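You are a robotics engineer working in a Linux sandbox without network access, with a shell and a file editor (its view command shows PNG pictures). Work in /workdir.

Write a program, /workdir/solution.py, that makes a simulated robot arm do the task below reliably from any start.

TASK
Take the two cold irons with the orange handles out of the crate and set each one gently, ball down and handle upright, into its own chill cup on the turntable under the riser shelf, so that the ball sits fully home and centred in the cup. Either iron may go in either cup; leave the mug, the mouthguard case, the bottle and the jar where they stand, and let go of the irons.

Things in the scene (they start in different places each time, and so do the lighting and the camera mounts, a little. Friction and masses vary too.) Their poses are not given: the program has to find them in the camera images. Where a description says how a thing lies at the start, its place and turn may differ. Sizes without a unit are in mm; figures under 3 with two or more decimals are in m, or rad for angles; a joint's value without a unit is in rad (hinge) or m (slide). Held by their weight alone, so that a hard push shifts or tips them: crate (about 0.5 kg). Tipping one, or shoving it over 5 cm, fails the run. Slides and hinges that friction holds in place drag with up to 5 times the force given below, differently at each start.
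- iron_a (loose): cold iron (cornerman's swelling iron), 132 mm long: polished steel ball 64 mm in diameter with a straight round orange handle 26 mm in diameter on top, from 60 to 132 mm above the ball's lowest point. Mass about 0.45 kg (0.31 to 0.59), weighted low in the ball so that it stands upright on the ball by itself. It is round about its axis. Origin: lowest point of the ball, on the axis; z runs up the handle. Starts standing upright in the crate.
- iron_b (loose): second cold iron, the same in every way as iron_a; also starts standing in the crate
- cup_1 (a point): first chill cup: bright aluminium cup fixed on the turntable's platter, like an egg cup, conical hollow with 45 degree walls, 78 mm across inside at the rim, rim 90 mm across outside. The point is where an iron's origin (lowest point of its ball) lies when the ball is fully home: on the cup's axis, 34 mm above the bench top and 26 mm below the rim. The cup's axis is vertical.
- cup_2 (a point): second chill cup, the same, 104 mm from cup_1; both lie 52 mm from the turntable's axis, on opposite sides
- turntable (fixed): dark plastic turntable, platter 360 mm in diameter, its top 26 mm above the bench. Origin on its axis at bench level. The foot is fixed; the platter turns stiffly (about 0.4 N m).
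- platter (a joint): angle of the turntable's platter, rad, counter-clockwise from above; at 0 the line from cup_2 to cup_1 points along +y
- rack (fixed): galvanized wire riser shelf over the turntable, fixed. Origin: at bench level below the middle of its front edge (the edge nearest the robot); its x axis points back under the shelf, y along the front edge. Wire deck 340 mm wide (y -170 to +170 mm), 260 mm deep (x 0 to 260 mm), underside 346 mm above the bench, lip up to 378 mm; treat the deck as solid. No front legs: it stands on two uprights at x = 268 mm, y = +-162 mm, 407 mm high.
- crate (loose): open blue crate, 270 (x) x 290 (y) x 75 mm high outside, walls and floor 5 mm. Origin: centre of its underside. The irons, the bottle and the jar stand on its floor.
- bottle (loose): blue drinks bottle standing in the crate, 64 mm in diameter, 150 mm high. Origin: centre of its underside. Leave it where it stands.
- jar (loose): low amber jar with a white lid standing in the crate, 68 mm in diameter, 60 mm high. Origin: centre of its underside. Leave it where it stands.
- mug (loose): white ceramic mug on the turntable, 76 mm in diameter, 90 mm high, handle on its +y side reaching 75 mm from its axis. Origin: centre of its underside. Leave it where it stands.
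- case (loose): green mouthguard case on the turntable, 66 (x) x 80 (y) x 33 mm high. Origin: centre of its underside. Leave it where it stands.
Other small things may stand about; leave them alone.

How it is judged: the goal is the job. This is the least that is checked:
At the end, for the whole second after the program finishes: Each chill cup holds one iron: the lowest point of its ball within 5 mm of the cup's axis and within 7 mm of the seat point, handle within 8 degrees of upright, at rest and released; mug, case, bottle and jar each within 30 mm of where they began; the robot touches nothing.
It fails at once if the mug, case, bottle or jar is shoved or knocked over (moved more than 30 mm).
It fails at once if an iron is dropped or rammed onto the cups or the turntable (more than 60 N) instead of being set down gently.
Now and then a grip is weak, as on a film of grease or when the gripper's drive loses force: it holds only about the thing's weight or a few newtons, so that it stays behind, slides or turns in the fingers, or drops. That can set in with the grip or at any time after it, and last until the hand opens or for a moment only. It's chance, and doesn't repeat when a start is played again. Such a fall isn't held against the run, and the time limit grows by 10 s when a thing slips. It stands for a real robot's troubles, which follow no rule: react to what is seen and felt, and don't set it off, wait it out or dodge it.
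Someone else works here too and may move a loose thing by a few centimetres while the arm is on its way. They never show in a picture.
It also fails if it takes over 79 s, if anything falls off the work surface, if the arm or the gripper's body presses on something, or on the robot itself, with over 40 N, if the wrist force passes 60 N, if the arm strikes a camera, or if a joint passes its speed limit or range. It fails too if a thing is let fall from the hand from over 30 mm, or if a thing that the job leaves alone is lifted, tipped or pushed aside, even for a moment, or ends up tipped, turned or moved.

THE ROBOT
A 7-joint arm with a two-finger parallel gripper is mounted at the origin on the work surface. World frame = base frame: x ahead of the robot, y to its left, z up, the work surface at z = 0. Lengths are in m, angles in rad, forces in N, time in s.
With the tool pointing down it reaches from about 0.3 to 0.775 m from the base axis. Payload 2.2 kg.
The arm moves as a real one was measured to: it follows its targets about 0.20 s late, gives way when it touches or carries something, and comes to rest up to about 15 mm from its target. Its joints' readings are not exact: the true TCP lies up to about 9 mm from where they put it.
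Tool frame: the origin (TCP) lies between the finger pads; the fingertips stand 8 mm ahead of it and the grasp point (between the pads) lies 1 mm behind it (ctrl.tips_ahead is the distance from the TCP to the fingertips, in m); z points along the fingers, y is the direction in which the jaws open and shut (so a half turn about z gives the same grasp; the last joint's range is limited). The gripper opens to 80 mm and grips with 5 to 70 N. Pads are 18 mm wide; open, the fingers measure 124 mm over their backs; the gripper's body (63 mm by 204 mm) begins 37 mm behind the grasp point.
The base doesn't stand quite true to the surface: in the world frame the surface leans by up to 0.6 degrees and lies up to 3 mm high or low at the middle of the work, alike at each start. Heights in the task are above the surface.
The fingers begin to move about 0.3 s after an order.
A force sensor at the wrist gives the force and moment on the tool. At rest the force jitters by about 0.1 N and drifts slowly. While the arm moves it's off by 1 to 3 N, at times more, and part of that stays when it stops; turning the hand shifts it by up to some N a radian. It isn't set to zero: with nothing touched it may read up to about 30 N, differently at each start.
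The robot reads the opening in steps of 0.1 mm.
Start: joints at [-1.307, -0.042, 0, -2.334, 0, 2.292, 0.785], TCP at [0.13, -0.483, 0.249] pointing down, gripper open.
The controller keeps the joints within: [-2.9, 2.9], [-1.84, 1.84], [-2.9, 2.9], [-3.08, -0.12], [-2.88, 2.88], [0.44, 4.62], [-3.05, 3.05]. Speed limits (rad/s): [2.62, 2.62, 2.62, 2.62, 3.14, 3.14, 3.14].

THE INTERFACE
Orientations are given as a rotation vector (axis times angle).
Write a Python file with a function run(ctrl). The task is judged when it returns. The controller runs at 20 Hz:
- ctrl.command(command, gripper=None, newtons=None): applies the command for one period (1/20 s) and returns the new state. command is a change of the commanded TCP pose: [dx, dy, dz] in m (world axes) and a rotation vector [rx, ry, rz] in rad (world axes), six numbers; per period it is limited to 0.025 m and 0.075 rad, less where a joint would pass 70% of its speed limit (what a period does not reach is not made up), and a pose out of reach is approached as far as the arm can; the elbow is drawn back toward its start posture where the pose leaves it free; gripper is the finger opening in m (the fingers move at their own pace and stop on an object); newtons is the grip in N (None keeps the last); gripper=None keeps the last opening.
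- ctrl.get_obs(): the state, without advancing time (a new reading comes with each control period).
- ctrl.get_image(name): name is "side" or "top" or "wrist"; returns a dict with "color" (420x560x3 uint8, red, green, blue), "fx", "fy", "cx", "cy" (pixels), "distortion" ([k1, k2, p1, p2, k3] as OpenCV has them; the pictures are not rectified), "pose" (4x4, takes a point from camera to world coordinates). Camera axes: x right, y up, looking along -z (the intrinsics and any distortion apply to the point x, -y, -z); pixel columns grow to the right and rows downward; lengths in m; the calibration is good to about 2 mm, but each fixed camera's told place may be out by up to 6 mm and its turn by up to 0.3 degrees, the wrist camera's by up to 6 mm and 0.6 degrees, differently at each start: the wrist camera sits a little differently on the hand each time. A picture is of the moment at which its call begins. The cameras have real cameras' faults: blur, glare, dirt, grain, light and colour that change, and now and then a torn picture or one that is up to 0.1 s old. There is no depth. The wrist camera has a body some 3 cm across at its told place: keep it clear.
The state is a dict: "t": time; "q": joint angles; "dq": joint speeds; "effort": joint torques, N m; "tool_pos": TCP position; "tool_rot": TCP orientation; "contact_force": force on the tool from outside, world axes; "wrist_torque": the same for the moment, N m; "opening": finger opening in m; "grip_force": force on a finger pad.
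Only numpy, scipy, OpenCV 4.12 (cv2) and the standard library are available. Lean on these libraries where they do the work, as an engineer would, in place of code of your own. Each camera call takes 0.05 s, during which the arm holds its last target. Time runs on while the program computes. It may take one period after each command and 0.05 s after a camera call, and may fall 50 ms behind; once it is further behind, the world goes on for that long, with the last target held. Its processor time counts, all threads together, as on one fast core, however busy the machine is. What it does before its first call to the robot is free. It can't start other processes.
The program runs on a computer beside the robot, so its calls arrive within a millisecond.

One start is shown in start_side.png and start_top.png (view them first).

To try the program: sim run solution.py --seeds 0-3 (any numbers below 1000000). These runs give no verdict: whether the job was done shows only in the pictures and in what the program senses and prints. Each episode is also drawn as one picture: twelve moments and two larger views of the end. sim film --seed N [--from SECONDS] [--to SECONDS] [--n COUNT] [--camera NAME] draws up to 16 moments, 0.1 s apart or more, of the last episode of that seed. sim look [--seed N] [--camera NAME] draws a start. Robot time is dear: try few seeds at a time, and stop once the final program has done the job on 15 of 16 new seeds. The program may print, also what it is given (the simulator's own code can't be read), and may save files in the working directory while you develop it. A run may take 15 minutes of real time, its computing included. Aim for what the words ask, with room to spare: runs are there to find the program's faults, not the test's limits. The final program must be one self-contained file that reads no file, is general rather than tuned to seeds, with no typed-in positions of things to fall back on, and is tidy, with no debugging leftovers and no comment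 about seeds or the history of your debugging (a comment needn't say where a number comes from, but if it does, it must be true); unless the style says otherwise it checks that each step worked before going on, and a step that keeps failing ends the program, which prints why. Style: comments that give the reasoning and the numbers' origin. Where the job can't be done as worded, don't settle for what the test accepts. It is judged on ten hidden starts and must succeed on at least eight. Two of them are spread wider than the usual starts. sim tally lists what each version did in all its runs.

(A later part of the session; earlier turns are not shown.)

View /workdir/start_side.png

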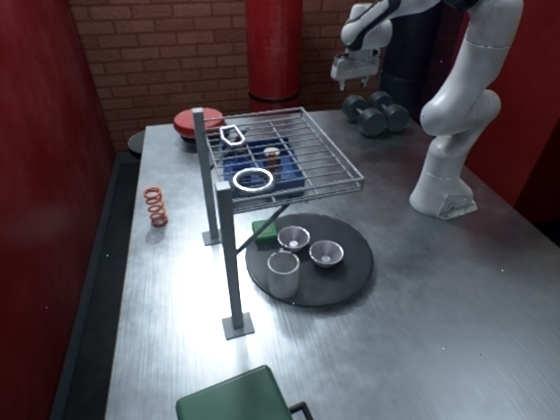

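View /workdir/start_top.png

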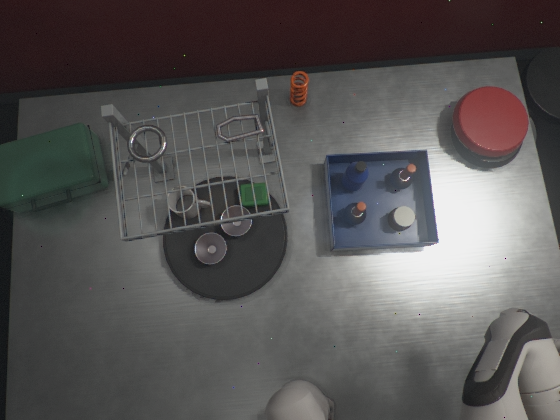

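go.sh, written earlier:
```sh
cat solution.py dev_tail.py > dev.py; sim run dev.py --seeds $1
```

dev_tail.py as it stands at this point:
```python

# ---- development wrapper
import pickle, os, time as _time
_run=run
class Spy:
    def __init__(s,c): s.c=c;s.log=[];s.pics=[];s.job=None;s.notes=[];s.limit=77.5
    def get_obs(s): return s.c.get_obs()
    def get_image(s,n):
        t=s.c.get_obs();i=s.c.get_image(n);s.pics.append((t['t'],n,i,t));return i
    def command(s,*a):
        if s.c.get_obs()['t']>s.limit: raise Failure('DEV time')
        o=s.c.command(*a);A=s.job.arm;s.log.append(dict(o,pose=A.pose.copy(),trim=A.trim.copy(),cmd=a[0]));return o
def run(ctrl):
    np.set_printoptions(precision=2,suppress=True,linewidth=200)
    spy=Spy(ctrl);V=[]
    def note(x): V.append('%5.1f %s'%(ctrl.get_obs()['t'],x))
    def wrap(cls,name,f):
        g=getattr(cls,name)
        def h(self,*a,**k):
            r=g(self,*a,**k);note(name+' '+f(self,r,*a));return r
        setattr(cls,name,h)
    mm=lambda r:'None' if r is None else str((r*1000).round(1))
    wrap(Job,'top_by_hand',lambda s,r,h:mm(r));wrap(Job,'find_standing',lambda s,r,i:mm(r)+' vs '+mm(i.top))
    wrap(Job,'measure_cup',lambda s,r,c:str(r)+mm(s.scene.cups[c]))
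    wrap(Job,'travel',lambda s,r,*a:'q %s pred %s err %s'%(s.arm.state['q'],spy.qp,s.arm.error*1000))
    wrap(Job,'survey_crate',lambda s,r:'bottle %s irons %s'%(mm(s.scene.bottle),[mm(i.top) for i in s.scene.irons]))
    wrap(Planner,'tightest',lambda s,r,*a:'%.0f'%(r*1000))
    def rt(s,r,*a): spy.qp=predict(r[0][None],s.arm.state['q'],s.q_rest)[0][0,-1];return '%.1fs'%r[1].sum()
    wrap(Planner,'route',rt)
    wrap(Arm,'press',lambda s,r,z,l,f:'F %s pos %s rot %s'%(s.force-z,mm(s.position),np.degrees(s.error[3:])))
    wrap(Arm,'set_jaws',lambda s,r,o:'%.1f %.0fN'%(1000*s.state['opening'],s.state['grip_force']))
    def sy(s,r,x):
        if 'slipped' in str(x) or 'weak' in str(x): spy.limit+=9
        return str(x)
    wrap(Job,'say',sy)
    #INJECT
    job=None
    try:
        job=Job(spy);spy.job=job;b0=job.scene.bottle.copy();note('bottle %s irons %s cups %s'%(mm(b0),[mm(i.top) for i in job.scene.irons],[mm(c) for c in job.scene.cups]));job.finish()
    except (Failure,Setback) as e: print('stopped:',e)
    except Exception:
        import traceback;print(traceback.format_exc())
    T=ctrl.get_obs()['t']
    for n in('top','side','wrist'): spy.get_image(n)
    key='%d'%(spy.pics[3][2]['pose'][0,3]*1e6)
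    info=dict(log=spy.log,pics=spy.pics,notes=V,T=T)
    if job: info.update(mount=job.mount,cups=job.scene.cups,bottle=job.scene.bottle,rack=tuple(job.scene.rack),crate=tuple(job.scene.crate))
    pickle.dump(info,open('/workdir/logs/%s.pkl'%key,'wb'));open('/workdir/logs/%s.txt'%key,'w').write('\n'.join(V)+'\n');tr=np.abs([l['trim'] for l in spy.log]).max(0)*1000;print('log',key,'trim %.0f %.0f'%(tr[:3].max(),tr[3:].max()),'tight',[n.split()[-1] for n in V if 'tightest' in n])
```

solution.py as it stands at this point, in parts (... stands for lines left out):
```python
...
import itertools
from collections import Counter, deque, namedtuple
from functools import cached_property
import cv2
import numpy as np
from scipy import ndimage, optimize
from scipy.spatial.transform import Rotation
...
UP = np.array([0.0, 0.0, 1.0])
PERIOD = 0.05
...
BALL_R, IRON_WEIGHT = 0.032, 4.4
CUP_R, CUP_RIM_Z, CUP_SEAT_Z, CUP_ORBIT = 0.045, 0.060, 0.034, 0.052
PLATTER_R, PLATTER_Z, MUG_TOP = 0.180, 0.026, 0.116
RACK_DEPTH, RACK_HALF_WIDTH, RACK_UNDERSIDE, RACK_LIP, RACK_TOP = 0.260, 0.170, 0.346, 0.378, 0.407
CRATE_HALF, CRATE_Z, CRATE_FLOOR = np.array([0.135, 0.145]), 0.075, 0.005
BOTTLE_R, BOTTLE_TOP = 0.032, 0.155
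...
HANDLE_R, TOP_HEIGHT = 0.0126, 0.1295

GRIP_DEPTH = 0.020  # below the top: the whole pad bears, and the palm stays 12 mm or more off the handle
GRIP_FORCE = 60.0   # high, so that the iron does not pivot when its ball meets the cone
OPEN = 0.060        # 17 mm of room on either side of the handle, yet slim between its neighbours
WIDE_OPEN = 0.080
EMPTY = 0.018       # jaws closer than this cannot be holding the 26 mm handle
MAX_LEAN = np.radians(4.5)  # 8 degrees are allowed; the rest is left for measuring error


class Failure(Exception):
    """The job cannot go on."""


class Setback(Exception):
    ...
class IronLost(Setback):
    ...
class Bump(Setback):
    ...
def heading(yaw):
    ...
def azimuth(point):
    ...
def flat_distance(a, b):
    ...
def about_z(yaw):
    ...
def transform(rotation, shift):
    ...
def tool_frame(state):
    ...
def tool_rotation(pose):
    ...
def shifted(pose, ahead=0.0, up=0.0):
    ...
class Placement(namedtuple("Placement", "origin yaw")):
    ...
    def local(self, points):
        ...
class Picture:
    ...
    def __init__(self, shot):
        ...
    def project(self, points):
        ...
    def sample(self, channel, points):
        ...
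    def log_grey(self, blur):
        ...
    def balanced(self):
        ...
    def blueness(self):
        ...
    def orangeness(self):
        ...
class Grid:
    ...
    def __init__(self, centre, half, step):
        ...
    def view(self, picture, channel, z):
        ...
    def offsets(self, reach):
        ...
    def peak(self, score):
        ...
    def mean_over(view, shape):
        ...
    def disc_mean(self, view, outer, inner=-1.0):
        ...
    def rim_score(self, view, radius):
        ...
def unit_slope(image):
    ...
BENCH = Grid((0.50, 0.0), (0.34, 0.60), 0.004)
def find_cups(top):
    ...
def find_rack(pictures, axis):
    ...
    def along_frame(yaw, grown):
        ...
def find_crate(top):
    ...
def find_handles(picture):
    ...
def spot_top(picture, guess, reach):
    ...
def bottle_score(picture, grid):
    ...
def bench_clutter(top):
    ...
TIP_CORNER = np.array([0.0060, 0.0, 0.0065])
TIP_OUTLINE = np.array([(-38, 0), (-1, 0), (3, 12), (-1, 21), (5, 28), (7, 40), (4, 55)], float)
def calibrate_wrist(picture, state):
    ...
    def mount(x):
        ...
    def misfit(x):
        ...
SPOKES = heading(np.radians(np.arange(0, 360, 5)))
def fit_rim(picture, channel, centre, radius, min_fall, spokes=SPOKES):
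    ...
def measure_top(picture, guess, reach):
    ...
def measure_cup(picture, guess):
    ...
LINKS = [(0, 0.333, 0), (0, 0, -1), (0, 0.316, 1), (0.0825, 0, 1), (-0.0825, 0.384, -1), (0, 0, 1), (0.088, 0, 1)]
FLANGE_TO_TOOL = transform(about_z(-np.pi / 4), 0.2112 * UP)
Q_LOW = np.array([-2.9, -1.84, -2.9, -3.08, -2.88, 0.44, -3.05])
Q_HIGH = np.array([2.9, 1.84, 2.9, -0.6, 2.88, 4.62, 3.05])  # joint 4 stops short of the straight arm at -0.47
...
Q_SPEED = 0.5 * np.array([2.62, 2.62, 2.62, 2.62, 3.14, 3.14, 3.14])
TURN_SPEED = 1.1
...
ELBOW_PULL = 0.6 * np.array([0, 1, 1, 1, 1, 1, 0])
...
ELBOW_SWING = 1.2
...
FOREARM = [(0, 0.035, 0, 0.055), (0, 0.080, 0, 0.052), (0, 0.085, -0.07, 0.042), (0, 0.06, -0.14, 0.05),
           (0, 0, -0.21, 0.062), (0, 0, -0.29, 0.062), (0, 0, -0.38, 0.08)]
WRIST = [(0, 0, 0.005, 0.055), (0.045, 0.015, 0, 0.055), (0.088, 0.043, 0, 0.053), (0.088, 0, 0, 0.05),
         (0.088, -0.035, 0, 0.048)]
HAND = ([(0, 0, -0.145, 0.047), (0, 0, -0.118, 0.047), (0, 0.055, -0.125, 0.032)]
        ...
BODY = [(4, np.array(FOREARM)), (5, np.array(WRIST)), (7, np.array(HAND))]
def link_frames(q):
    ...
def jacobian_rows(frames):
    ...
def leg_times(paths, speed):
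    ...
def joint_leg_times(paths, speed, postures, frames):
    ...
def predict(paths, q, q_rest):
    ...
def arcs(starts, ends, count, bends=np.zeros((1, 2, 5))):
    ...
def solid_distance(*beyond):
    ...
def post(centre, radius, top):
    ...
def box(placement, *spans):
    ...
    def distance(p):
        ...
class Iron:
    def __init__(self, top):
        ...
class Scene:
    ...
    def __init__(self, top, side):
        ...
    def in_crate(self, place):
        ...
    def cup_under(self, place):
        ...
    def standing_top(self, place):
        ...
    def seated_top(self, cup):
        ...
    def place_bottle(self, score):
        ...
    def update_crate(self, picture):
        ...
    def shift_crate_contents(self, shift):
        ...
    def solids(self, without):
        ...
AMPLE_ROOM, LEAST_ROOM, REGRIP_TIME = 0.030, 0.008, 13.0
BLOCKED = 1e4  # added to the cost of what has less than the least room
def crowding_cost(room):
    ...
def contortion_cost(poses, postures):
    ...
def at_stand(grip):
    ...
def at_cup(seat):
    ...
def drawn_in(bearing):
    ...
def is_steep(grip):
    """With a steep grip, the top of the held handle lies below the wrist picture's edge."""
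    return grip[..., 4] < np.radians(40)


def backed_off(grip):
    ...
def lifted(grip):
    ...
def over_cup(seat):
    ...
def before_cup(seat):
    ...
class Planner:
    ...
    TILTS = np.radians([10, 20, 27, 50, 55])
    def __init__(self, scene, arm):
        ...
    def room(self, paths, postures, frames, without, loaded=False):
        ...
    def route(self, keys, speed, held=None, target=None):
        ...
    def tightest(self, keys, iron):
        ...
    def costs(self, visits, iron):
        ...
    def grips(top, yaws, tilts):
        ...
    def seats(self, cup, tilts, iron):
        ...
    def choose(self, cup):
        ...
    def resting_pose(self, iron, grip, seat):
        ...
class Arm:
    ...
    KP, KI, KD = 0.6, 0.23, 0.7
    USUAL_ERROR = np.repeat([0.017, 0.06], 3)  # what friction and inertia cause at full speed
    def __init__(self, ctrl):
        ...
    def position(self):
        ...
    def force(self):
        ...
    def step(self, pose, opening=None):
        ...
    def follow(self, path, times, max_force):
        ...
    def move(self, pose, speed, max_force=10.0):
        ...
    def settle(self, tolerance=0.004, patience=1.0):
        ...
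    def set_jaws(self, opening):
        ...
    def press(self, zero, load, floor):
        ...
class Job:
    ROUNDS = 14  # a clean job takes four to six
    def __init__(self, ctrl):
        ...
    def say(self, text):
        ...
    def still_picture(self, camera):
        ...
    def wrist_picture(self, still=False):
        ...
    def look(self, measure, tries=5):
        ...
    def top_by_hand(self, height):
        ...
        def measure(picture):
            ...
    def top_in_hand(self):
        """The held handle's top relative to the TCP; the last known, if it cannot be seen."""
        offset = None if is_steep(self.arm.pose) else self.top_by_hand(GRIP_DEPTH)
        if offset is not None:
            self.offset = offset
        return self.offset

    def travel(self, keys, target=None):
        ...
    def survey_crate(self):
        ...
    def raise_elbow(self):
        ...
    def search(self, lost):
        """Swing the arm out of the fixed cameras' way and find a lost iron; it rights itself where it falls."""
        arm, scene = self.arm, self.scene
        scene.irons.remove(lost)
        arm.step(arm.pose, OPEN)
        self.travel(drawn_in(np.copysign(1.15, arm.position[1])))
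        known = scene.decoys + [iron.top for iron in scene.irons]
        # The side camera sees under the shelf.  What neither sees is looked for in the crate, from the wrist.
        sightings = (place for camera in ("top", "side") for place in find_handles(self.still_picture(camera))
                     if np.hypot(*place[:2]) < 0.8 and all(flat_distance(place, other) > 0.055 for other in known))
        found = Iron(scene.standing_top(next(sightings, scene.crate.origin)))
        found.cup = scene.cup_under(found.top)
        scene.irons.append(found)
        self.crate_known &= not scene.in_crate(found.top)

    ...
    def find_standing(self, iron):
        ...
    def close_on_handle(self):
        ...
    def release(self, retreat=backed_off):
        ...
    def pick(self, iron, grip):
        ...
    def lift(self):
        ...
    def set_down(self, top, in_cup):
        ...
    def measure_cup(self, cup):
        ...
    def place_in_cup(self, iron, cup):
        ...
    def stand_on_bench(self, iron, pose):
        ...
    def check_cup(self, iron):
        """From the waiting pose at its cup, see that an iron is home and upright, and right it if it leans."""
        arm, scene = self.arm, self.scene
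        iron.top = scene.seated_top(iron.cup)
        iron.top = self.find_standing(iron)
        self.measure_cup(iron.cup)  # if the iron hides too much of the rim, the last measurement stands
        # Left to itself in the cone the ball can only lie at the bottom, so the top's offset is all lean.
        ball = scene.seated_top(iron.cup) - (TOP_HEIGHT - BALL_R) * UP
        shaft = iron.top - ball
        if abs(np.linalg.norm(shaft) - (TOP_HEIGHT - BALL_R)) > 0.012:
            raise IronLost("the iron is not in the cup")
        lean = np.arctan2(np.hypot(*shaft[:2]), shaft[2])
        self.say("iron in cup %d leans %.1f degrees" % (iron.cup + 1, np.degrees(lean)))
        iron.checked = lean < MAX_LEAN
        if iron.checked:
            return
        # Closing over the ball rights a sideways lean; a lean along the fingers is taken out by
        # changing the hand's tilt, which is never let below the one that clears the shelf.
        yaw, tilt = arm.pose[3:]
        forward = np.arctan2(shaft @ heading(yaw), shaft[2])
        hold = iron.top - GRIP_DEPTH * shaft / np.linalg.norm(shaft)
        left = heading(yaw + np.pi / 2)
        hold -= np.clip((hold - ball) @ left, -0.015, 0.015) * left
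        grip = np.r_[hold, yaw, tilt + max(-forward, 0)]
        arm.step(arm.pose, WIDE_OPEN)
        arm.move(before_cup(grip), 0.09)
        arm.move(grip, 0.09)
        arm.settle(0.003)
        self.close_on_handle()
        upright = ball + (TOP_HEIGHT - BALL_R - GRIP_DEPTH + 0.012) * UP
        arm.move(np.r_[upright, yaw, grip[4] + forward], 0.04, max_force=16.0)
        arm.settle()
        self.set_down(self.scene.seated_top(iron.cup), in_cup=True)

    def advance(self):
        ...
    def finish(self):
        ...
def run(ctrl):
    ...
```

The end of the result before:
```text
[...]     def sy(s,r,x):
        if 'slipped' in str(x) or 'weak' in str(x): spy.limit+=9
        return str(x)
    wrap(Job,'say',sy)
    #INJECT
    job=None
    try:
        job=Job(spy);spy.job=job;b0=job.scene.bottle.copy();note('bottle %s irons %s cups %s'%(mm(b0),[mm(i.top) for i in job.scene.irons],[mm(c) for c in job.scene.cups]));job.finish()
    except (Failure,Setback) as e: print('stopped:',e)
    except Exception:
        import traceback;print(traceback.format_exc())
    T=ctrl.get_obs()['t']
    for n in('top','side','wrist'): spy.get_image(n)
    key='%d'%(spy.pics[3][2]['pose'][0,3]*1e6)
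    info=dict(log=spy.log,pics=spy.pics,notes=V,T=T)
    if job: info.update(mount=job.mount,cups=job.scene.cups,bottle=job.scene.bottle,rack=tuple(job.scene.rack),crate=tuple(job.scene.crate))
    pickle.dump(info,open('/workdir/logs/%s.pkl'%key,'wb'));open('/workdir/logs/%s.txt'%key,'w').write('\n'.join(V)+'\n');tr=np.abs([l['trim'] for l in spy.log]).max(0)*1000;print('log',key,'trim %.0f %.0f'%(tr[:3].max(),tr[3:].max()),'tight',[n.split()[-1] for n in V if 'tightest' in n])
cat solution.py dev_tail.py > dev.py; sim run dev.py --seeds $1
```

```bash
cd /workdir && cat logs/324672.txt; sim tally | tail -30; sim --help | head -30
```

```text
  0.7 bottle [444. 167.   0.] irons ['[492.  248.  134.5]', '[492.  248.  134.5]'] cups ['[ 647.5 -189.2   60. ]', '[ 552.5 -146.8   60. ]']
  0.7 route 2.0s
  4.1 travel q [ 0.09 -0.4   0.34 -2.37  0.19  2.29  0.64] pred [ 0.01 -0.42  0.42 -2.37  0.24  2.29  0.61] err [-1.75 -0.46 -3.04 -1.13 -0.36 -0.03]
  4.3 survey_crate bottle [450. 164.   0.] irons ['[563.5 174.  134.5]', '[453.5 264.  134.5]']
  4.3 say taking the iron at (0.454, 0.264), tilt 55 degrees, to cup 1
  4.4 route 2.4s
  8.2 travel q [ 0.82  0.68  0.25 -1.98  1.82  4.33  0.25] pred [ 0.69  0.7   0.4  -2.    1.74  4.4   0.28] err [-2.33 -0.48 -0.93  0.22  3.64  7.24]
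  8.3 find_standing [447.9 266.2 136.5] vs [453.5 264.  134.5]
  8.3 tightest 26
 10.2 top_by_hand [-2.9  1.9 21. ]
 11.0 set_jaws 25.0 60N
 11.1 top_by_hand [-3.8  2.3 20.7]
 12.5 top_by_hand [-3.7  2.6 20.8]
 13.4 route 2.4s
 16.9 travel q [-0.15  0.45 -0.31 -2.41 -0.52  3.88  1.12] pred [-0.01  0.46 -0.48 -2.41 -0.55  3.9   1.21] err [ -0.68  -2.68   3.38  -5.97   0.73 -14.04]
 16.9 tightest 17
 17.0 measure_cup True[ 646.7 -190.5   63.2]
 17.1 top_by_hand [-4.6  1.6 20.3]
 18.8 top_by_hand [-4.7  0.8 21.2]
 22.2 press F [ 0.43 -0.02  8.44] pos [ 654.5 -194.3  146.6] rot [-0.06 -0.11  0.  ]
 22.7 press F [0.46 0.   4.18] pos [ 654.8 -194.4  147. ] rot [-0.11 -0.41 -0.01]
 23.4 set_jaws 58.5 0N
 25.1 find_standing [ 655.1 -193.7  165.4] vs [ 646.7 -190.5  166.7]
 25.2 measure_cup True[ 647.5 -192.8   64. ]
 25.2 say iron in cup 1 leans 4.6 degrees
 28.6 set_jaws 25.0 60N
 30.4 top_by_hand [-4.3  0.8 21.4]
 35.0 press F [ 0.53 -0.46  8.68] pos [ 646.9 -192.5  145.6] rot [ 0.03 -0.12 -0.05]
 36.1 press F [ 0.65 -0.4   3.89] pos [ 647.6 -192.6  146. ] rot [ 0.04 -0.47 -0.06]
 36.8 set_jaws 58.5 0N
 38.5 find_standing [ 648.8 -191.6  165.1] vs [ 647.5 -192.8  167.5]
 38.6 measure_cup True[ 647.3 -192.2   64.4]
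 38.6 say iron in cup 1 leans 1.0 degrees
 38.6 say taking the iron at (0.558, 0.176), tilt 27 degrees, to cup 2
 38.7 route 1.5s
 41.4 travel q [ 0.37  0.18 -0.05 -2.49  0.1   3.15  0.7 ] pred [ 0.49  0.18 -0.14 -2.49  0.28  3.14  0.56] err [-0.24 -0.64  0.49 -0.69  0.36 -0.64]
 41.5 find_standing [555.5 180.5 135.1] vs [557.9 176.2 134.5]
 41.5 tightest 20
 42.8 top_by_hand [-3.3 -0.5  0.6]
 44.6 set_jaws 25.0 60N
 46.8 route 2.7s
 50.5 travel q [-0.18 -0.   -0.13 -2.67 -0.31  3.13  1.1 ] pred [-0.02 -0.   -0.31 -2.68 -0.41  3.15  1.17] err [ 0.12 -0.02 -0.18 -1.45 -1.64  3.5 ]
 50.5 tightest 19
 50.6 measure_cup True[ 553.1 -154.4   62.2]
 55.1 press F [ 0.17 -0.36  7.79] pos [ 548.8 -152.9  145. ] rot [ 0.15  0.55 -0.02]
 57.6 press F [-0.64  0.51  4.21] pos [ 550.5 -153.8  145.3] rot [-0.06 -0.2   0.01]
 58.3 set_jaws 58.5 0N
 59.9 find_standing [ 551.7 -153.4  166.7] vs [ 553.1 -154.4  165.7]
 60.0 measure_cup True[ 553.1 -154.8   61.8]
 60.0 say iron in cup 2 leans 1.2 degrees
 60.0 say both irons are home
version 1, probe.py: 1 runs, on seeds 0; peak wrist force 0 N, highest fall 0 mm, largest shift of a thing to be left alone 0 mm
version 2, probe.py: 11 runs, on seeds 1-11; peak wrist force 0 N, highest fall 0 mm, largest shift of a thing to be left alone 0 mm
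version 3, e1.py: 1 runs, on seeds 10; peak wrist force 17 N, highest fall 0 mm, largest shift of a thing to be left alone 0 mm
version 4, dev.py: 3 runs, on seeds 0-2; peak wrist force 6 N, highest fall 0 mm, largest shift of a thing to be left alone 0 mm
version 5, e2.py: 1 runs, on seeds 0; peak wrist force 5 N, highest fall 0 mm, largest shift of a thing to be left alone 0 mm
version 6, e2.py: 1 runs, on seeds 0; peak wrist force 2 N, highest fall 0 mm, largest shift of a thing to be left alone 0 mm
version 7, dev.py: 4 runs, on seeds 0,3-5; peak wrist force 8 N, highest fall 0 mm, largest shift of a thing to be left alone 0 mm
version 8, dev.py: 6 runs, on seeds 0,6-9,11; peak wrist force 9 N, highest fall 0 mm, largest shift of a thing to be left alone 0 mm
version 9, dev.py: 6 runs, on seeds 6,10-14; peak wrist force 9 N, highest fall 0 mm, largest shift of a thing to be left alone 0 mm
The program as it stands hasn't run.
usage: sim [-h] {run,look,film,tally} ...

positional arguments:
  {run,look,film,tally}

options:
  -h, --help            show this help message and exit
```

```bash
cd /workdir && cat > t30.py <<'E'
import pickle,glob,numpy as np,cv2
from solution import *
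np.set_printoptions(precision=1,suppress=True)
ims=[]
for f in sorted(glob.glob('logs/*.pkl')+glob.glob('old/*.pkl')):
    d=pickle.load(open(f,'rb'))
    if 'mount' not in d: continue
    last=-9
    for t,n,i,s in d['pics']:
        if n!='wrist' or not .02<s['opening']<.03: continue
        R=tool_frame(s)[:3,:3];tilt=np.degrees(np.arccos(-R[2,2]))
        if tilt>40: continue
        p=Picture(i);p.pose=p.pose@d['mount']
        r=[measure_top(p,s['tool_pos']+h*UP,.018) for h in (0.0,.008,.02)]
        print(f,'%.1f tilt %.0f'%(t,tilt),[None if x is None else (x-s['tool_pos'])*1000 for x in r])
        if t-last>1: ims.append(cv2.resize(i['color'],None,fx=.6,fy=.6))
        last=t
ims=ims[:12]
while len(ims)%4: ims.append(ims[0]*0)
cv2.imwrite('o.png',np.vstack([np.hstack(ims[k:k+4]) for k in range(0,len(ims),4)])[...,::-1])
E
python3 t30.py
```

View /workdir/o.png

```text
logs/296271.pkl 37.9 tilt 20 [None, None, None]
logs/296271.pkl 38.0 tilt 20 [None, None, None]
logs/296948.pkl 34.3 tilt 27 [array([-0.5,  0.7, 20.8]), array([-0.5,  0.8, 20.8]), array([-0.5,  0.7, 20.8])]
logs/296948.pkl 34.3 tilt 27 [array([-0.4,  0.7, 20.7]), array([-0.4,  0.7, 20.7]), array([-0.5,  0.7, 20.6])]
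logs/324672.pkl 50.5 tilt 27 [array([-0.9,  0.6, 21.2]), array([-0.9,  0.6, 21.1]), array([-1. ,  0.6, 21.3])]
logs/324672.pkl 50.5 tilt 27 [array([-1.1,  0.6, 21. ]), array([-1. ,  0.6, 21. ]), array([-1.1,  0.6, 21.1])]
old/301243.pkl 32.6 tilt 20 [None, None, None]
old/301243.pkl 32.6 tilt 20 [None, None, None]
old/304429.pkl 33.0 tilt 27 [array([ 1.1,  0.6, 21.4]), array([ 1. ,  0.6, 21.4]), array([ 0.9,  0.5, 21. ])]
old/304429.pkl 33.0 tilt 27 [array([ 1.1,  0.6, 21.4]), array([ 1. ,  0.6, 21.4]), array([ 0.9,  0.6, 21.3])]
old/304429.pkl 34.1 tilt 27 [array([ 1.1,  0.4, 19.1]), array([ 1. ,  0.4, 18.9]), array([ 1. ,  0.4, 18.9])]
old/304429.pkl 34.2 tilt 27 [array([ 1.1,  0.4, 19.1]), array([ 1.1,  0.4, 19.1]), array([ 1. ,  0.4, 19.1])]
old/304429.pkl 38.3 tilt 27 [array([ 1.2, -0.7, 19.1]), array([ 1.3, -0.7, 19.3]), array([ 1.1, -0.7, 18.9])]
old/304429.pkl 38.4 tilt 27 [array([ 1.2, -0.7, 19.2]), array([ 1.2, -0.7, 19.2]), array([ 1.1, -0.7, 19.1])]
old/304429.pkl 38.4 tilt 27 [array([ 1.2, -0.8, 19.3]), array([ 1.2, -0.8, 19.3]), array([ 1.1, -0.7, 19.1])]
old/304429.pkl 38.5 tilt 27 [array([ 1.2, -0.7, 19.1]), array([ 1.2, -0.7, 19.1]), array([ 1.1, -0.7, 19. ])]
old/304429.pkl 40.0 tilt 27 [array([ 1. , -0.6, 19.8]), array([ 1. , -0.6, 19.8]), array([ 1. , -0.6, 19.8])]
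old/304429.pkl 40.1 tilt 27 [array([ 1. , -0.7, 19.7]), array([ 1. , -0.7, 19.8]), array([ 1. , -0.6, 19.8])]
```

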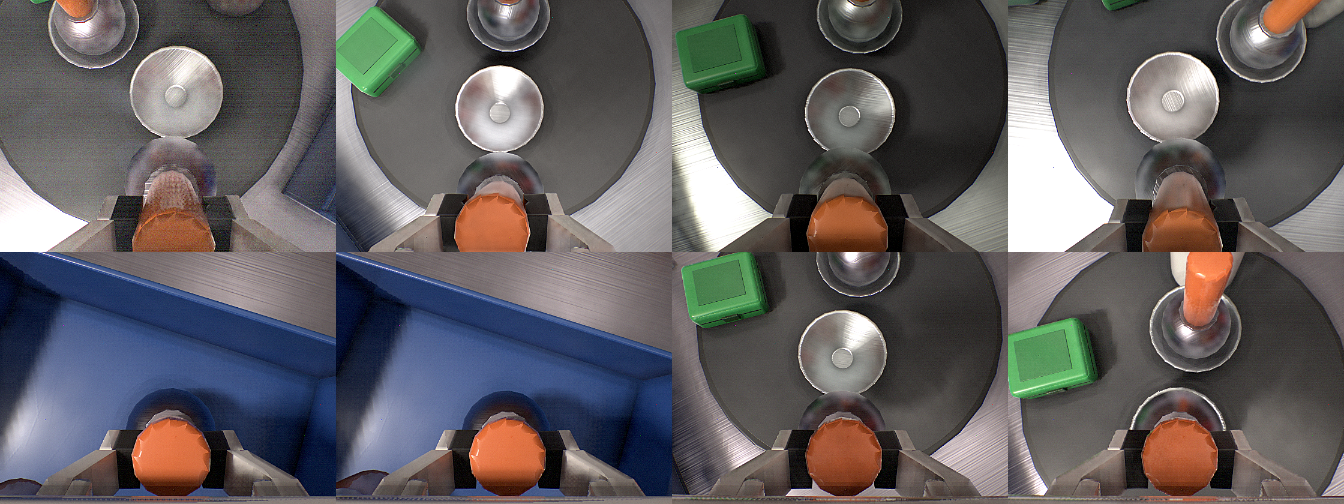

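```bash
cd /workdir && cp solution.py v9.py && python3 - <<'E'
s=open('solution.py').read()
def rep(a,b):
    global s
    assert s.count(a)==1,a
    s=s.replace(a,b)
rep('''        """The held handle's top relative to the TCP; the last known, if it cannot be seen."""
        offset = None if is_steep(self.arm.pose) else self.top_by_hand(GRIP_DEPTH)
''','''        """The held handle's top relative to the TCP; the last known, if it cannot be seen.
        A steep grip may hide the top, but one that slides down comes into view."""
        offset = self.top_by_hand(self.offset[2] - 0.005)
''')
rep('''"""With a steep grip, the top of the held handle lies below the wrist picture's edge."""''',
    '''"""With a steep grip, the top of the held handle lies partly or wholly below the wrist picture's edge."""''')
rep('''        scene.irons.remove(lost)
        arm.step(arm.pose, OPEN)
        self.travel(drawn_in(np.copysign(1.15, arm.position[1])))
''','''        if arm.state["opening"] < EMPTY:  # dropped, so the place to keep clear of is below the hand
            lost.top = scene.standing_top(arm.position)
        arm.step(arm.pose, OPEN)
        self.travel(drawn_in(np.copysign(1.15, arm.position[1])))
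        scene.irons.remove(lost)
''')
rep('''MAX_LEAN = np.radians(4.5)  # 8 degrees are allowed; the rest is left for measuring error
''','''TIME_LIMIT = 79.0

# An iron that leans more than the first angle is righted; if time is short, only one that leans
# more than the second.  8 degrees are allowed, and the measurement is good to about 1.5.
GOOD_LEAN, MAX_LEAN = np.radians([4.0, 6.0])
''')
rep('''        iron.checked = lean < MAX_LEAN
''','''        # Timed in trials: righting takes 14 s, and an iron that is still to be fetched 25 s.
        needed = 14 + 25 * sum(other.cup is None for other in scene.irons)
        iron.checked = lean < (GOOD_LEAN if arm.state["t"] + needed < TIME_LIMIT - 8 else MAX_LEAN)
''')
open('solution.py','w').write(s)

t=open('dev_tail.py').read()
t=t.replace("    #INJECT\n","    inject(spy,note)\n")
t=t.replace("o=s.c.command(*a);","a=s.pre(a);o=s.post(s.c.command(*a));")
t=t.replace("    def get_obs(s): return","    pre=post=staticmethod(lambda a:a)\n    def get_obs(s): return")
t+='''
def inject(spy,note):
    modes=open('/workdir/mode.txt').read().split()
    S=dict(ov=None,until=None,want=OPEN)
    def pre(a):
        if a[1] is not None: S['want']=a[1]
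        if S['ov'] is not None:
            if S['until']():
                S['ov']=None;note('INJ end');return (a[0],S['want'],a[2])
            return (a[0],S['ov'],a[2])
        return a
    def post(o):
        if S['ov'] is not None: o=dict(o,opening=0.025,grip_force=60.)
        return o
    spy.pre,spy.post=pre,post
    now=lambda:spy.c.get_obs()
    count=Counter()
    def mode():
        return modes[count['lift']-1] if 0<count['lift']<=len(modes) else ''
    lift0=Job.lift
    def lift(s):
        count['lift']+=1
        if mode()=='stay':
            z=now()['tool_pos'][2];note('INJ stay')
            S['ov']=0.029;S['until']=lambda:now()['tool_pos'][2]>z+.028 or S['want']>0.01
            for _ in range(8): s.arm.step(s.arm.pose)
        lift0(s)
        if mode().startswith('slide'):
            pass
    Job.lift=lift
    close0=Job.close_on_handle
    def close(s):
        if count['lift']<len(modes) and modes[count['lift']]=='shallow':
            note('INJ shallow');s.arm.move(shifted(s.arm.pose,up=.016),.06);s.arm.settle(.003)
        close0(s)
    Job.close_on_handle=close
    fol0=Arm.follow
    def follow(s,path,times,max_force):
        m=mode()
        if m.startswith('drop') and s.holding and len(path)>2 and not count['d%d'%count['lift']]:
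            count['d%d'%count['lift']]=1
            t0=now()['t']+float(m[4:])*(times.sum()+.4)-.2
            p0=spy.pre
            def pre2(a):
                if now()['t']>=t0:
                    spy.pre=p0;note('INJ drop at %s'%now()['tool_pos']);S['ov']=0.032;S['until']=lambda:now()['t']>t0+.2
                return p0(a)
            spy.pre=pre2
        fol0(s,path,times,max_force)
    Arm.follow=follow
    pick0=Job.pick
    def pick(s,iron,grip):
        if count['lift']<len(modes) and modes[count['lift']]=='moved' and not count['m%d'%count['lift']]:
            count['m%d'%count['lift']]=1;d=np.array([.025,-.03,0]);iron.top=iron.top+d;grip=grip+np.r_[d,0,0];note('INJ moved')
        pick0(s,iron,grip)
    Job.pick=pick
'''
open('dev_tail.py','w').write(t)
E
mv logs/* old; echo "stay drop0.5 x" > mode.txt; sh go.sh 14; cat logs/*.txt | cut -c1-170
```

```text
seed 14: ran (69.91 s, 0.61 s of it while the program computed)
  peaks (forces smoothed over 0.04 s; joint_speed as a share of its limit): {'wrist_N': 5.9, 'joint_speed': 0.63}
  printed:
      4.1 s  taking the iron at (0.462, 0.263), tilt 50 degrees, to cup 1
     13.3 s  the grip is weak
     13.4 s  taking the iron at (0.451, 0.268), tilt 50 degrees, to cup 1
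     21.1 s  the iron has slipped from the fingers
     25.5 s  taking the iron at (0.520, 0.154), tilt 50 degrees, to cup 1
     47.4 s  iron in cup 1 leans 0.9 degrees
     47.4 s  taking the iron at (0.412, -0.012), tilt 50 degrees, to cup 2
     68.5 s  iron in cup 2 leans 0.9 degrees
     68.5 s  both irons are home
    log 329830 trim 18 43 tight ['29', '30', '30', '28', '37', '30']
seed 14 drawn, picture: /workdir/pics/film_35_14.png
1 run
  0.7 bottle [608. 192.   0.] irons ['[524.  240.  134.5]', '[524.  240.  134.5]'] cups ['[ 590. -237.   60.]', '[ 538. -147.   60.]']
  0.7 route 2.0s
  3.9 travel q [ 0.01 -0.32  0.39 -2.29  0.18  2.3   0.66] pred [-0.04 -0.34  0.43 -2.3   0.2   2.3   0.64] err [-1.62 -2.97 -0.25 -1.91 -3.71 -3.05]
  4.0 survey_crate bottle [617. 183.   0.] irons ['[462.  262.5 134.5]', '[528.  143.5 134.5]']
  4.1 say taking the iron at (0.462, 0.263), tilt 50 degrees, to cup 1
  4.2 route 1.4s
  6.4 travel q [ 0.67  0.25 -0.16 -2.82 -0.03  3.94  0.83] pred [ 0.92  0.27 -0.43 -2.82 -0.11  3.95  0.94] err [-1.59 -0.16  0.9   4.58  4.68  2.61]
  6.5 find_standing [452.6 270.4 134.6] vs [462.  262.5 134.5]
  6.5 tightest 29
  8.1 top_by_hand [-1.8 -3.2 20.2]
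  8.8 set_jaws 25.1 60N
  8.8 INJ stay
  9.3 top_by_hand [-2.7 -1.7 20.4]
 10.6 top_by_hand [-0.2 -0.7 -7.2]
 11.3 INJ end
 12.0 set_jaws 58.2 0N
 13.3 say the grip is weak
 13.4 say taking the iron at (0.451, 0.268), tilt 50 degrees, to cup 1
 13.4 route 0.1s
 14.5 travel q [ 0.58  0.23 -0.04 -2.84 -0.    3.95  0.79] pred [ 0.59  0.23 -0.05 -2.84 -0.01  3.95  0.8 ] err [-1.17 -0.29 -0.42  5.88  3.04 -2.1 ]
 14.6 find_standing [452.4 270.9 135. ] vs [451.1 268.  134.8]
 14.6 tightest 30
 16.2 top_by_hand [-2.1 -3.5 21. ]
 16.9 set_jaws 25.1 60N
 17.0 top_by_hand [-3.2 -2.1 21. ]
 18.4 top_by_hand [-3.1 -2.1 20.9]
 19.3 route 2.2s
 20.4 INJ drop at [0.43 0.08 0.23]
 20.6 INJ end
 21.1 say the iron has slipped from the fingers
 21.1 route 3.3s
 25.3 travel q [-1.23 -0.56  0.08 -2.82  0.06  2.35  0.74] pred [-1.19 -0.55  0.04 -2.81  0.03  2.35  0.76] err [ 2.05 -2.22 -0.78  1.4  -0.01  6.38]
 25.5 say taking the iron at (0.520, 0.154), tilt 50 degrees, to cup 1
 25.6 route 3.0s
 30.1 travel q [-0.1   0.28  0.43 -2.79  0.13  3.92  0.62] pred [-0.18  0.29  0.5  -2.79  0.14  3.93  0.59] err [ 1.5  -2.81  0.76 -0.44 -3.93 -3.46]
 30.2 find_standing [524.2 150.7 135.5] vs [519.9 154.3 134.5]
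 30.2 tightest 30
 31.9 top_by_hand [-1.9 -1.4 19.6]
 32.7 set_jaws 25.1 60N
 32.8 top_by_hand [-2.9 -1.2 21.1]
 34.2 top_by_hand [-2.9 -1.3 21. ]
 35.1 route 2.5s
 38.8 travel q [-0.6   0.57 -0.25 -2.   -1.6   4.02  1.58] pred [-0.57  0.58 -0.29 -2.   -1.59  4.04  1.57] err [-1.14 -0.7  -0.4  -6.42  0.52  5.95]
 38.8 tightest 28
 38.9 measure_cup True[ 589.  -235.3   58.6]
 39.0 top_by_hand [-2.7 -1.  21. ]
 40.5 top_by_hand [-2.7 -1.4 21.1]
 43.1 press F [-0.66 -0.14  8.35] pos [ 588.8 -238.9  142.4] rot [-0.14  0.53 -0.01]
 44.7 press F [-0.64  0.63  4.81] pos [ 589.8 -238.6  142.6] rot [ 0.18 -0.29  0.18]
 45.4 set_jaws 58.5 0N
 47.3 find_standing [ 589.9 -236.5  160.3] vs [ 589.  -235.3  162.1]
 47.4 measure_cup True[ 588.7 -235.7   58.3]
 47.4 say iron in cup 1 leans 0.9 degrees
 47.4 say taking the iron at (0.412, -0.012), tilt 50 degrees, to cup 2
 47.4 route 1.9s
 50.6 travel q [ 0.32  0.27  0.3  -2.84  1.33  4.09  0.69] pred [ 0.29  0.27  0.33 -2.84  1.32  4.09  0.7 ] err [-0.03 -0.69 -0.5  13.32 -2.27 -0.86]
 50.7 find_standing [417.3 -14.3 129.1] vs [412.  -12.  129.5]
 50.7 tightest 37
 52.9 top_by_hand [-3.1  1.5 20.4]
 53.7 set_jaws 25.1 60N
 53.8 top_by_hand [-3.2  2.1 20.4]
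 55.0 top_by_hand [-3.1  1.8 20.5]
 55.9 route 3.0s
 59.7 travel q [-0.42  0.38 -0.35 -2.43 -1.37  4.02  1.29] pred [-0.19  0.41 -0.59 -2.44 -1.34  4.09  1.31] err [ -0.6    0.16   0.86 -14.28   4.29  -4.27]
 59.7 tightest 30
 59.8 measure_cup True[ 537.6 -145.7   58.8]
 59.9 top_by_hand [-5.8 -2.4 15.8]
 61.6 top_by_hand [-6.3 -2.4 15.9]
 64.8 press F [ 0.38 -0.18  9.45] pos [ 540.7 -148.7  148.8] rot [-0.02  0.03  0.05]
 65.7 press F [-0.   -0.1   4.93] pos [ 541.2 -148.8  149.1] rot [ 0.11 -0.01 -0.6 ]
 66.4 set_jaws 58.5 0N
 68.4 find_standing [ 537.1 -148.3  162.5] vs [ 537.6 -145.7  162.3]
 68.5 measure_cup True[ 538.1 -147.2   58. ]
 68.5 say iron in cup 2 leans 0.9 degrees
 68.5 say both irons are home
```

View /workdir/pics/film_35_14.png

```bash
cd /workdir && mv logs/* old; echo "moved shallow" > mode.txt; sh go.sh 13; cat logs/*.txt | cut -c1-170;  mv logs/* old; echo "drop0.85 x x" > mode.txt; sh go.sh 10; cat logs/*.txt | cut -c1-170
```

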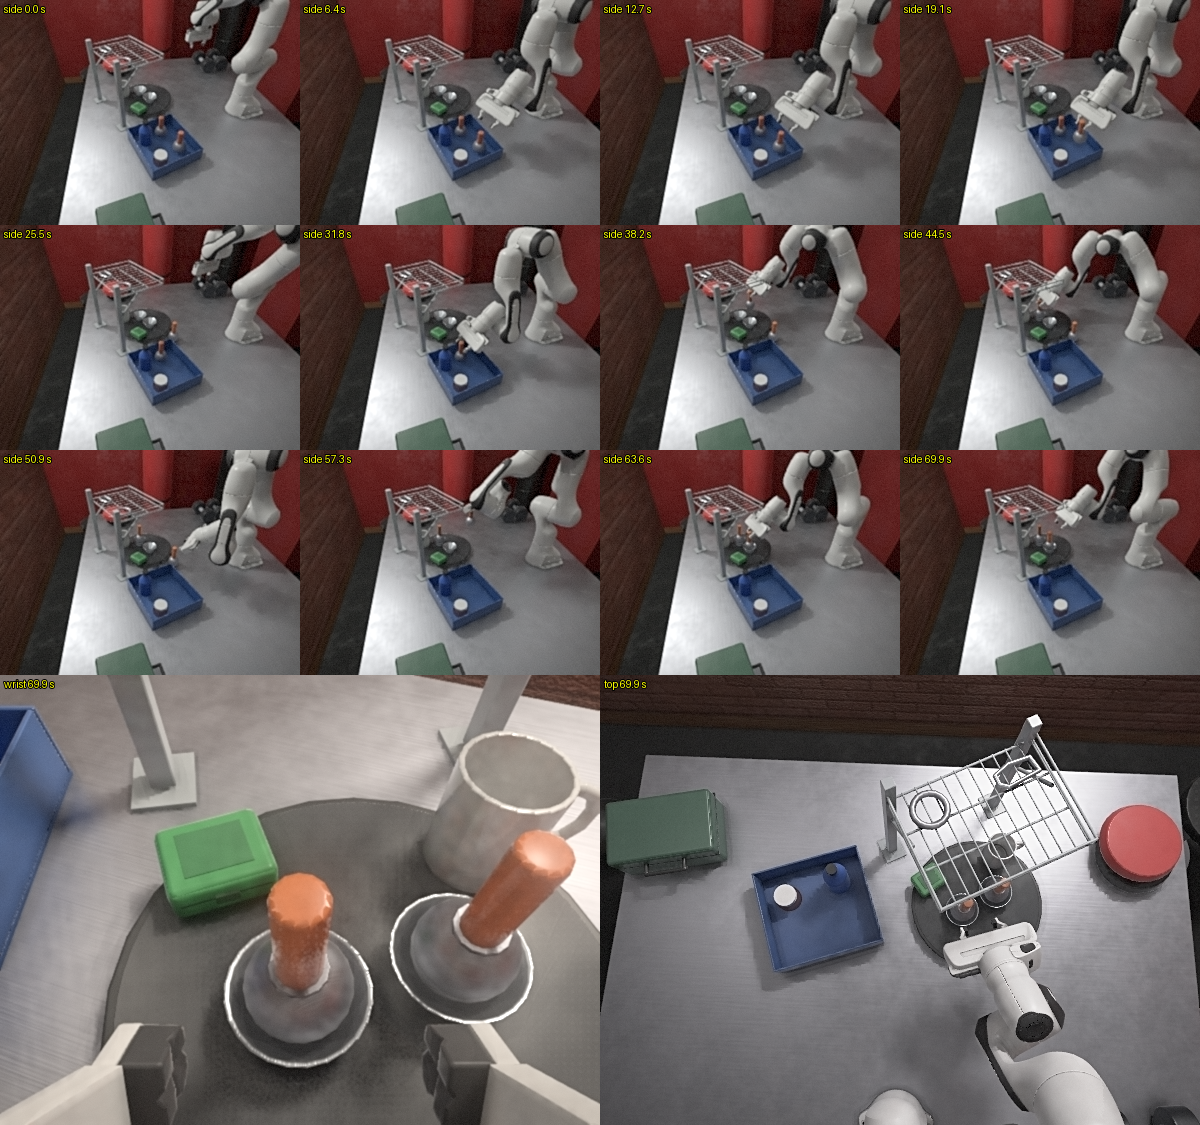

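```text
seed 13: ran (56.46 s, 0.71 s of it while the program computed)
  peaks (forces smoothed over 0.04 s; joint_speed as a share of its limit): {'wrist_N': 8.37, 'joint_speed': 0.62}
  printed:
      4.3 s  taking the iron at (0.454, 0.264), tilt 55 degrees, to cup 1
      8.3 s  the iron has moved
     11.4 s  taking the iron at (0.454, 0.264), tilt 55 degrees, to cup 1
     32.7 s  iron in cup 1 leans 0.9 degrees
     32.7 s  taking the iron at (0.558, 0.177), tilt 27 degrees, to cup 2
     55.0 s  iron in cup 2 leans 1.6 degrees
     55.0 s  both irons are home
    log 324672 trim 19 47 tight ['26', '17', '20', '19']
seed 13 drawn, picture: /workdir/pics/film_36_13.png
1 run
  0.7 bottle [444. 167.   0.] irons ['[492.  248.  134.5]', '[492.  248.  134.5]'] cups ['[ 647.5 -189.2   60. ]', '[ 552.5 -146.8   60. ]']
  0.7 route 2.0s
  4.1 travel q [ 0.09 -0.4   0.34 -2.37  0.19  2.29  0.64] pred [ 0.01 -0.42  0.42 -2.37  0.24  2.29  0.61] err [-1.75 -0.46 -3.04 -1.13 -0.36 -0.03]
  4.3 survey_crate bottle [450. 164.   0.] irons ['[563.5 173.5 134.5]', '[453.5 264.  134.5]']
  4.3 say taking the iron at (0.454, 0.264), tilt 55 degrees, to cup 1
  4.3 INJ moved
  4.6 route 2.3s
  8.2 travel q [ 0.68  0.67  0.34 -2.03  1.72  4.33  0.27] pred [ 0.52  0.71  0.5  -2.05  1.64  4.42  0.29] err [-0.01 -4.12 -0.76 -3.34  5.5   2.74]
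  8.3 find_standing [447.2 267.2 135.6] vs [478.5 234.  134.5]
  8.3 say the iron has moved
  8.3 route 2.1s
 11.2 travel q [ 0.3  -0.4   0.14 -2.38  0.09  2.3   0.71] pred [ 0.31 -0.39  0.15 -2.38  0.08  2.31  0.73] err [ 1.6   2.31 -1.   -2.66 -3.1  -3.27]
 11.3 survey_crate bottle [450. 164.   0.] irons ['[563.5 175.  134.5]', '[453.5 264.  134.5]']
 11.4 say taking the iron at (0.454, 0.264), tilt 55 degrees, to cup 1
 11.5 route 2.3s
 14.9 travel q [ 0.8   0.69  0.28 -1.97  1.8   4.36  0.26] pred [ 0.7   0.7   0.39 -2.    1.75  4.4   0.28] err [-0.12 -1.61 -0.   10.57  8.95  9.63]
 15.0 find_standing [448.2 266.1 136.1] vs [453.5 264.  134.5]
 15.0 tightest 26
 17.0 top_by_hand [-3.2  2.  21. ]
 17.7 set_jaws 25.0 60N
 17.8 top_by_hand [-4.   2.5 20.4]
 19.3 top_by_hand [-4.   2.7 20.8]
 20.1 route 2.4s
 23.7 travel q [-0.15  0.45 -0.31 -2.41 -0.52  3.88  1.12] pred [-0.01  0.46 -0.47 -2.41 -0.55  3.9   1.2 ] err [ -0.66  -2.71   3.43  -5.98   0.53 -14.63]
 23.7 tightest 17
 23.8 measure_cup True[ 646.5 -190.5   63.4]
 23.9 top_by_hand [-5.1  1.7 20.4]
 25.5 top_by_hand [-5.1  0.9 21.3]
 28.5 press F [ 0.55 -0.61  7.68] pos [ 647.1 -193.1  146.1] rot [ 0.06  0.62 -0.  ]
 30.0 press F [-0.5   0.26  5.8 ] pos [ 648.9 -193.6  146.3] rot [-0.01 -0.21 -0.01]
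 30.7 set_jaws 58.5 0N
 32.6 find_standing [ 648.9 -192.9  165.2] vs [ 646.5 -190.5  166.9]
 32.7 measure_cup True[ 647.4 -192.7   64.2]
 32.7 say iron in cup 1 leans 0.9 degrees
 32.7 say taking the iron at (0.558, 0.177), tilt 27 degrees, to cup 2
 32.8 route 1.4s
 35.3 travel q [ 0.39  0.18 -0.06 -2.49  0.13  3.15  0.68] pred [ 0.48  0.19 -0.13 -2.49  0.26  3.14  0.58] err [-0.37  0.43  0.5  -0.2   1.44 -0.25]
 35.4 find_standing [555.5 180.5 135.1] vs [558.2 177.1 134.5]
 35.4 tightest 20
 36.7 top_by_hand [-3.4 -0.8  0.6]
 37.7 INJ shallow
 39.8 set_jaws 25.0 60N
 39.9 top_by_hand [0.2 0.2 2.7]
 41.1 top_by_hand [ 0.1 -0.   2.3]
 41.9 route 3.0s
 46.0 travel q [-0.01 -0.   -0.3  -2.67 -0.31  3.14  1.1 ] pred [ 0.15 -0.01 -0.47 -2.69 -0.33  3.15  1.1 ] err [-0.18  1.37  0.51 -0.03 -0.67  2.56]
 46.0 tightest 19
 46.1 measure_cup True[ 553.1 -154.3   62. ]
 46.2 top_by_hand [ 0.5 -0.7  2.3]
 47.7 top_by_hand [ 0.8 -0.3  3.5]
 51.0 press F [0.69 0.18 9.05] pos [ 547.2 -153.5  161.5] rot [0.04 0.44 0.02]
 52.5 press F [-0.65  0.17  5.5 ] pos [ 548.5 -153.6  161.8] rot [ 0.02 -0.26 -0.03]
 53.2 set_jaws 58.5 0N
 54.9 find_standing [ 550.9 -154.5  166.9] vs [ 553.1 -154.3  165.5]
 55.0 measure_cup True[ 553.4 -155.5   61.8]
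 55.0 say iron in cup 2 leans 1.6 degrees
 55.0 say both irons are home
seed 10: ran (32.99 s, 0.39 s of it while the program computed)
  peaks (forces smoothed over 0.04 s; joint_speed as a share of its limit): {'wrist_N': 6.69, 'joint_speed': 0.5}
  printed:
      3.8 s  taking the iron at (0.472, 0.054), tilt 50 degrees, to cup 1
     13.6 s  the iron has slipped from the fingers
     18.6 s  iron in cup 2 leans 16.1 degrees
     31.5 s  iron in cup 2 leans 1.4 degrees
    stopped: the hand cannot reach the cup
    log 296948 trim 17 36 tight ['22']
seed 10 drawn, picture: /workdir/pics/film_37_10.png
1 run
  0.8 bottle [585.  47.   0.] irons ['[516.  104.  134.5]', '[516.  104.  134.5]'] cups ['[ 591.8 -333.4   60. ]', '[ 512.2 -266.6   60. ]']
  0.8 route 1.7s
  3.6 travel q [-0.14 -0.47  0.31 -2.43  0.21  2.28  0.63] pred [-0.19 -0.49  0.35 -2.44  0.23  2.28  0.61] err [-2.64 -2.71 -0.17 -1.59 -4.61 -5.6 ]
  3.8 survey_crate bottle [594.  41.   0.] irons ['[472.   53.5 134.5]', '[459.  147.5 134.5]']
  3.8 say taking the iron at (0.472, 0.054), tilt 50 degrees, to cup 1
  3.9 route 1.7s
  6.9 travel q [-0.37  0.21  0.12 -2.91 -0.67  3.99  0.78] pred [-0.1   0.22 -0.15 -2.9  -0.7   4.01  0.84] err [ 0.39  0.05 -0.36 -2.37  3.39  0.05]
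  7.0 find_standing [467.1  63.7 133.6] vs [472.   53.5 134.5]
  7.0 tightest 22
  8.5 top_by_hand [-1.5 -2.  20.5]
  9.3 set_jaws 25.1 60N
  9.4 top_by_hand [-3.4 -0.8 20.6]
 10.7 top_by_hand [-3.4 -0.6 20.5]
 11.6 route 1.3s
 12.9 INJ drop at [ 0.48 -0.19  0.22]
 13.1 INJ end
 13.6 say the iron has slipped from the fingers
 13.6 route 1.6s
 16.2 travel q [-1.09 -0.56 -0.07 -2.82 -0.05  2.35  0.82] pred [-1.12 -0.55 -0.03 -2.81 -0.02  2.35  0.8 ] err [-0.78 -1.61 -1.28  1.76  3.79  0.56]
 16.4 route 1.0s
 18.4 travel q [-0.54  0.01  0.11 -2.65  0.38  3.12  0.39] pred [-0.49  0.01  0.06 -2.64  0.4   3.13  0.38] err [-0.83 -0.43 -2.09  1.45  1.63 -1.78]
 18.5 find_standing [ 546.3 -274.2  162.5] vs [ 512.2 -266.6  163.5]
 18.6 measure_cup True[ 519.  -274.5   62.1]
 18.6 say iron in cup 2 leans 16.1 degrees
 22.1 set_jaws 25.1 60N
 23.6 top_by_hand [-5.2  2.  17.7]
 27.0 press F [ 0.19 -0.35  7.69] pos [ 523.4 -273.1  148.1] rot [ 0.07  0.3  -0.01]
 28.9 press F [0.03 0.26 4.65] pos [ 524.2 -273.2  148.3] rot [-0.02 -0.19  0.02]
 29.6 set_jaws 58.5 0N
 31.4 find_standing [ 521.8 -270.9  165.7] vs [ 519.  -274.5  165.6]
 31.5 measure_cup True[ 520.3 -269.1   62.2]
 31.5 say iron in cup 2 leans 1.4 degrees
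```

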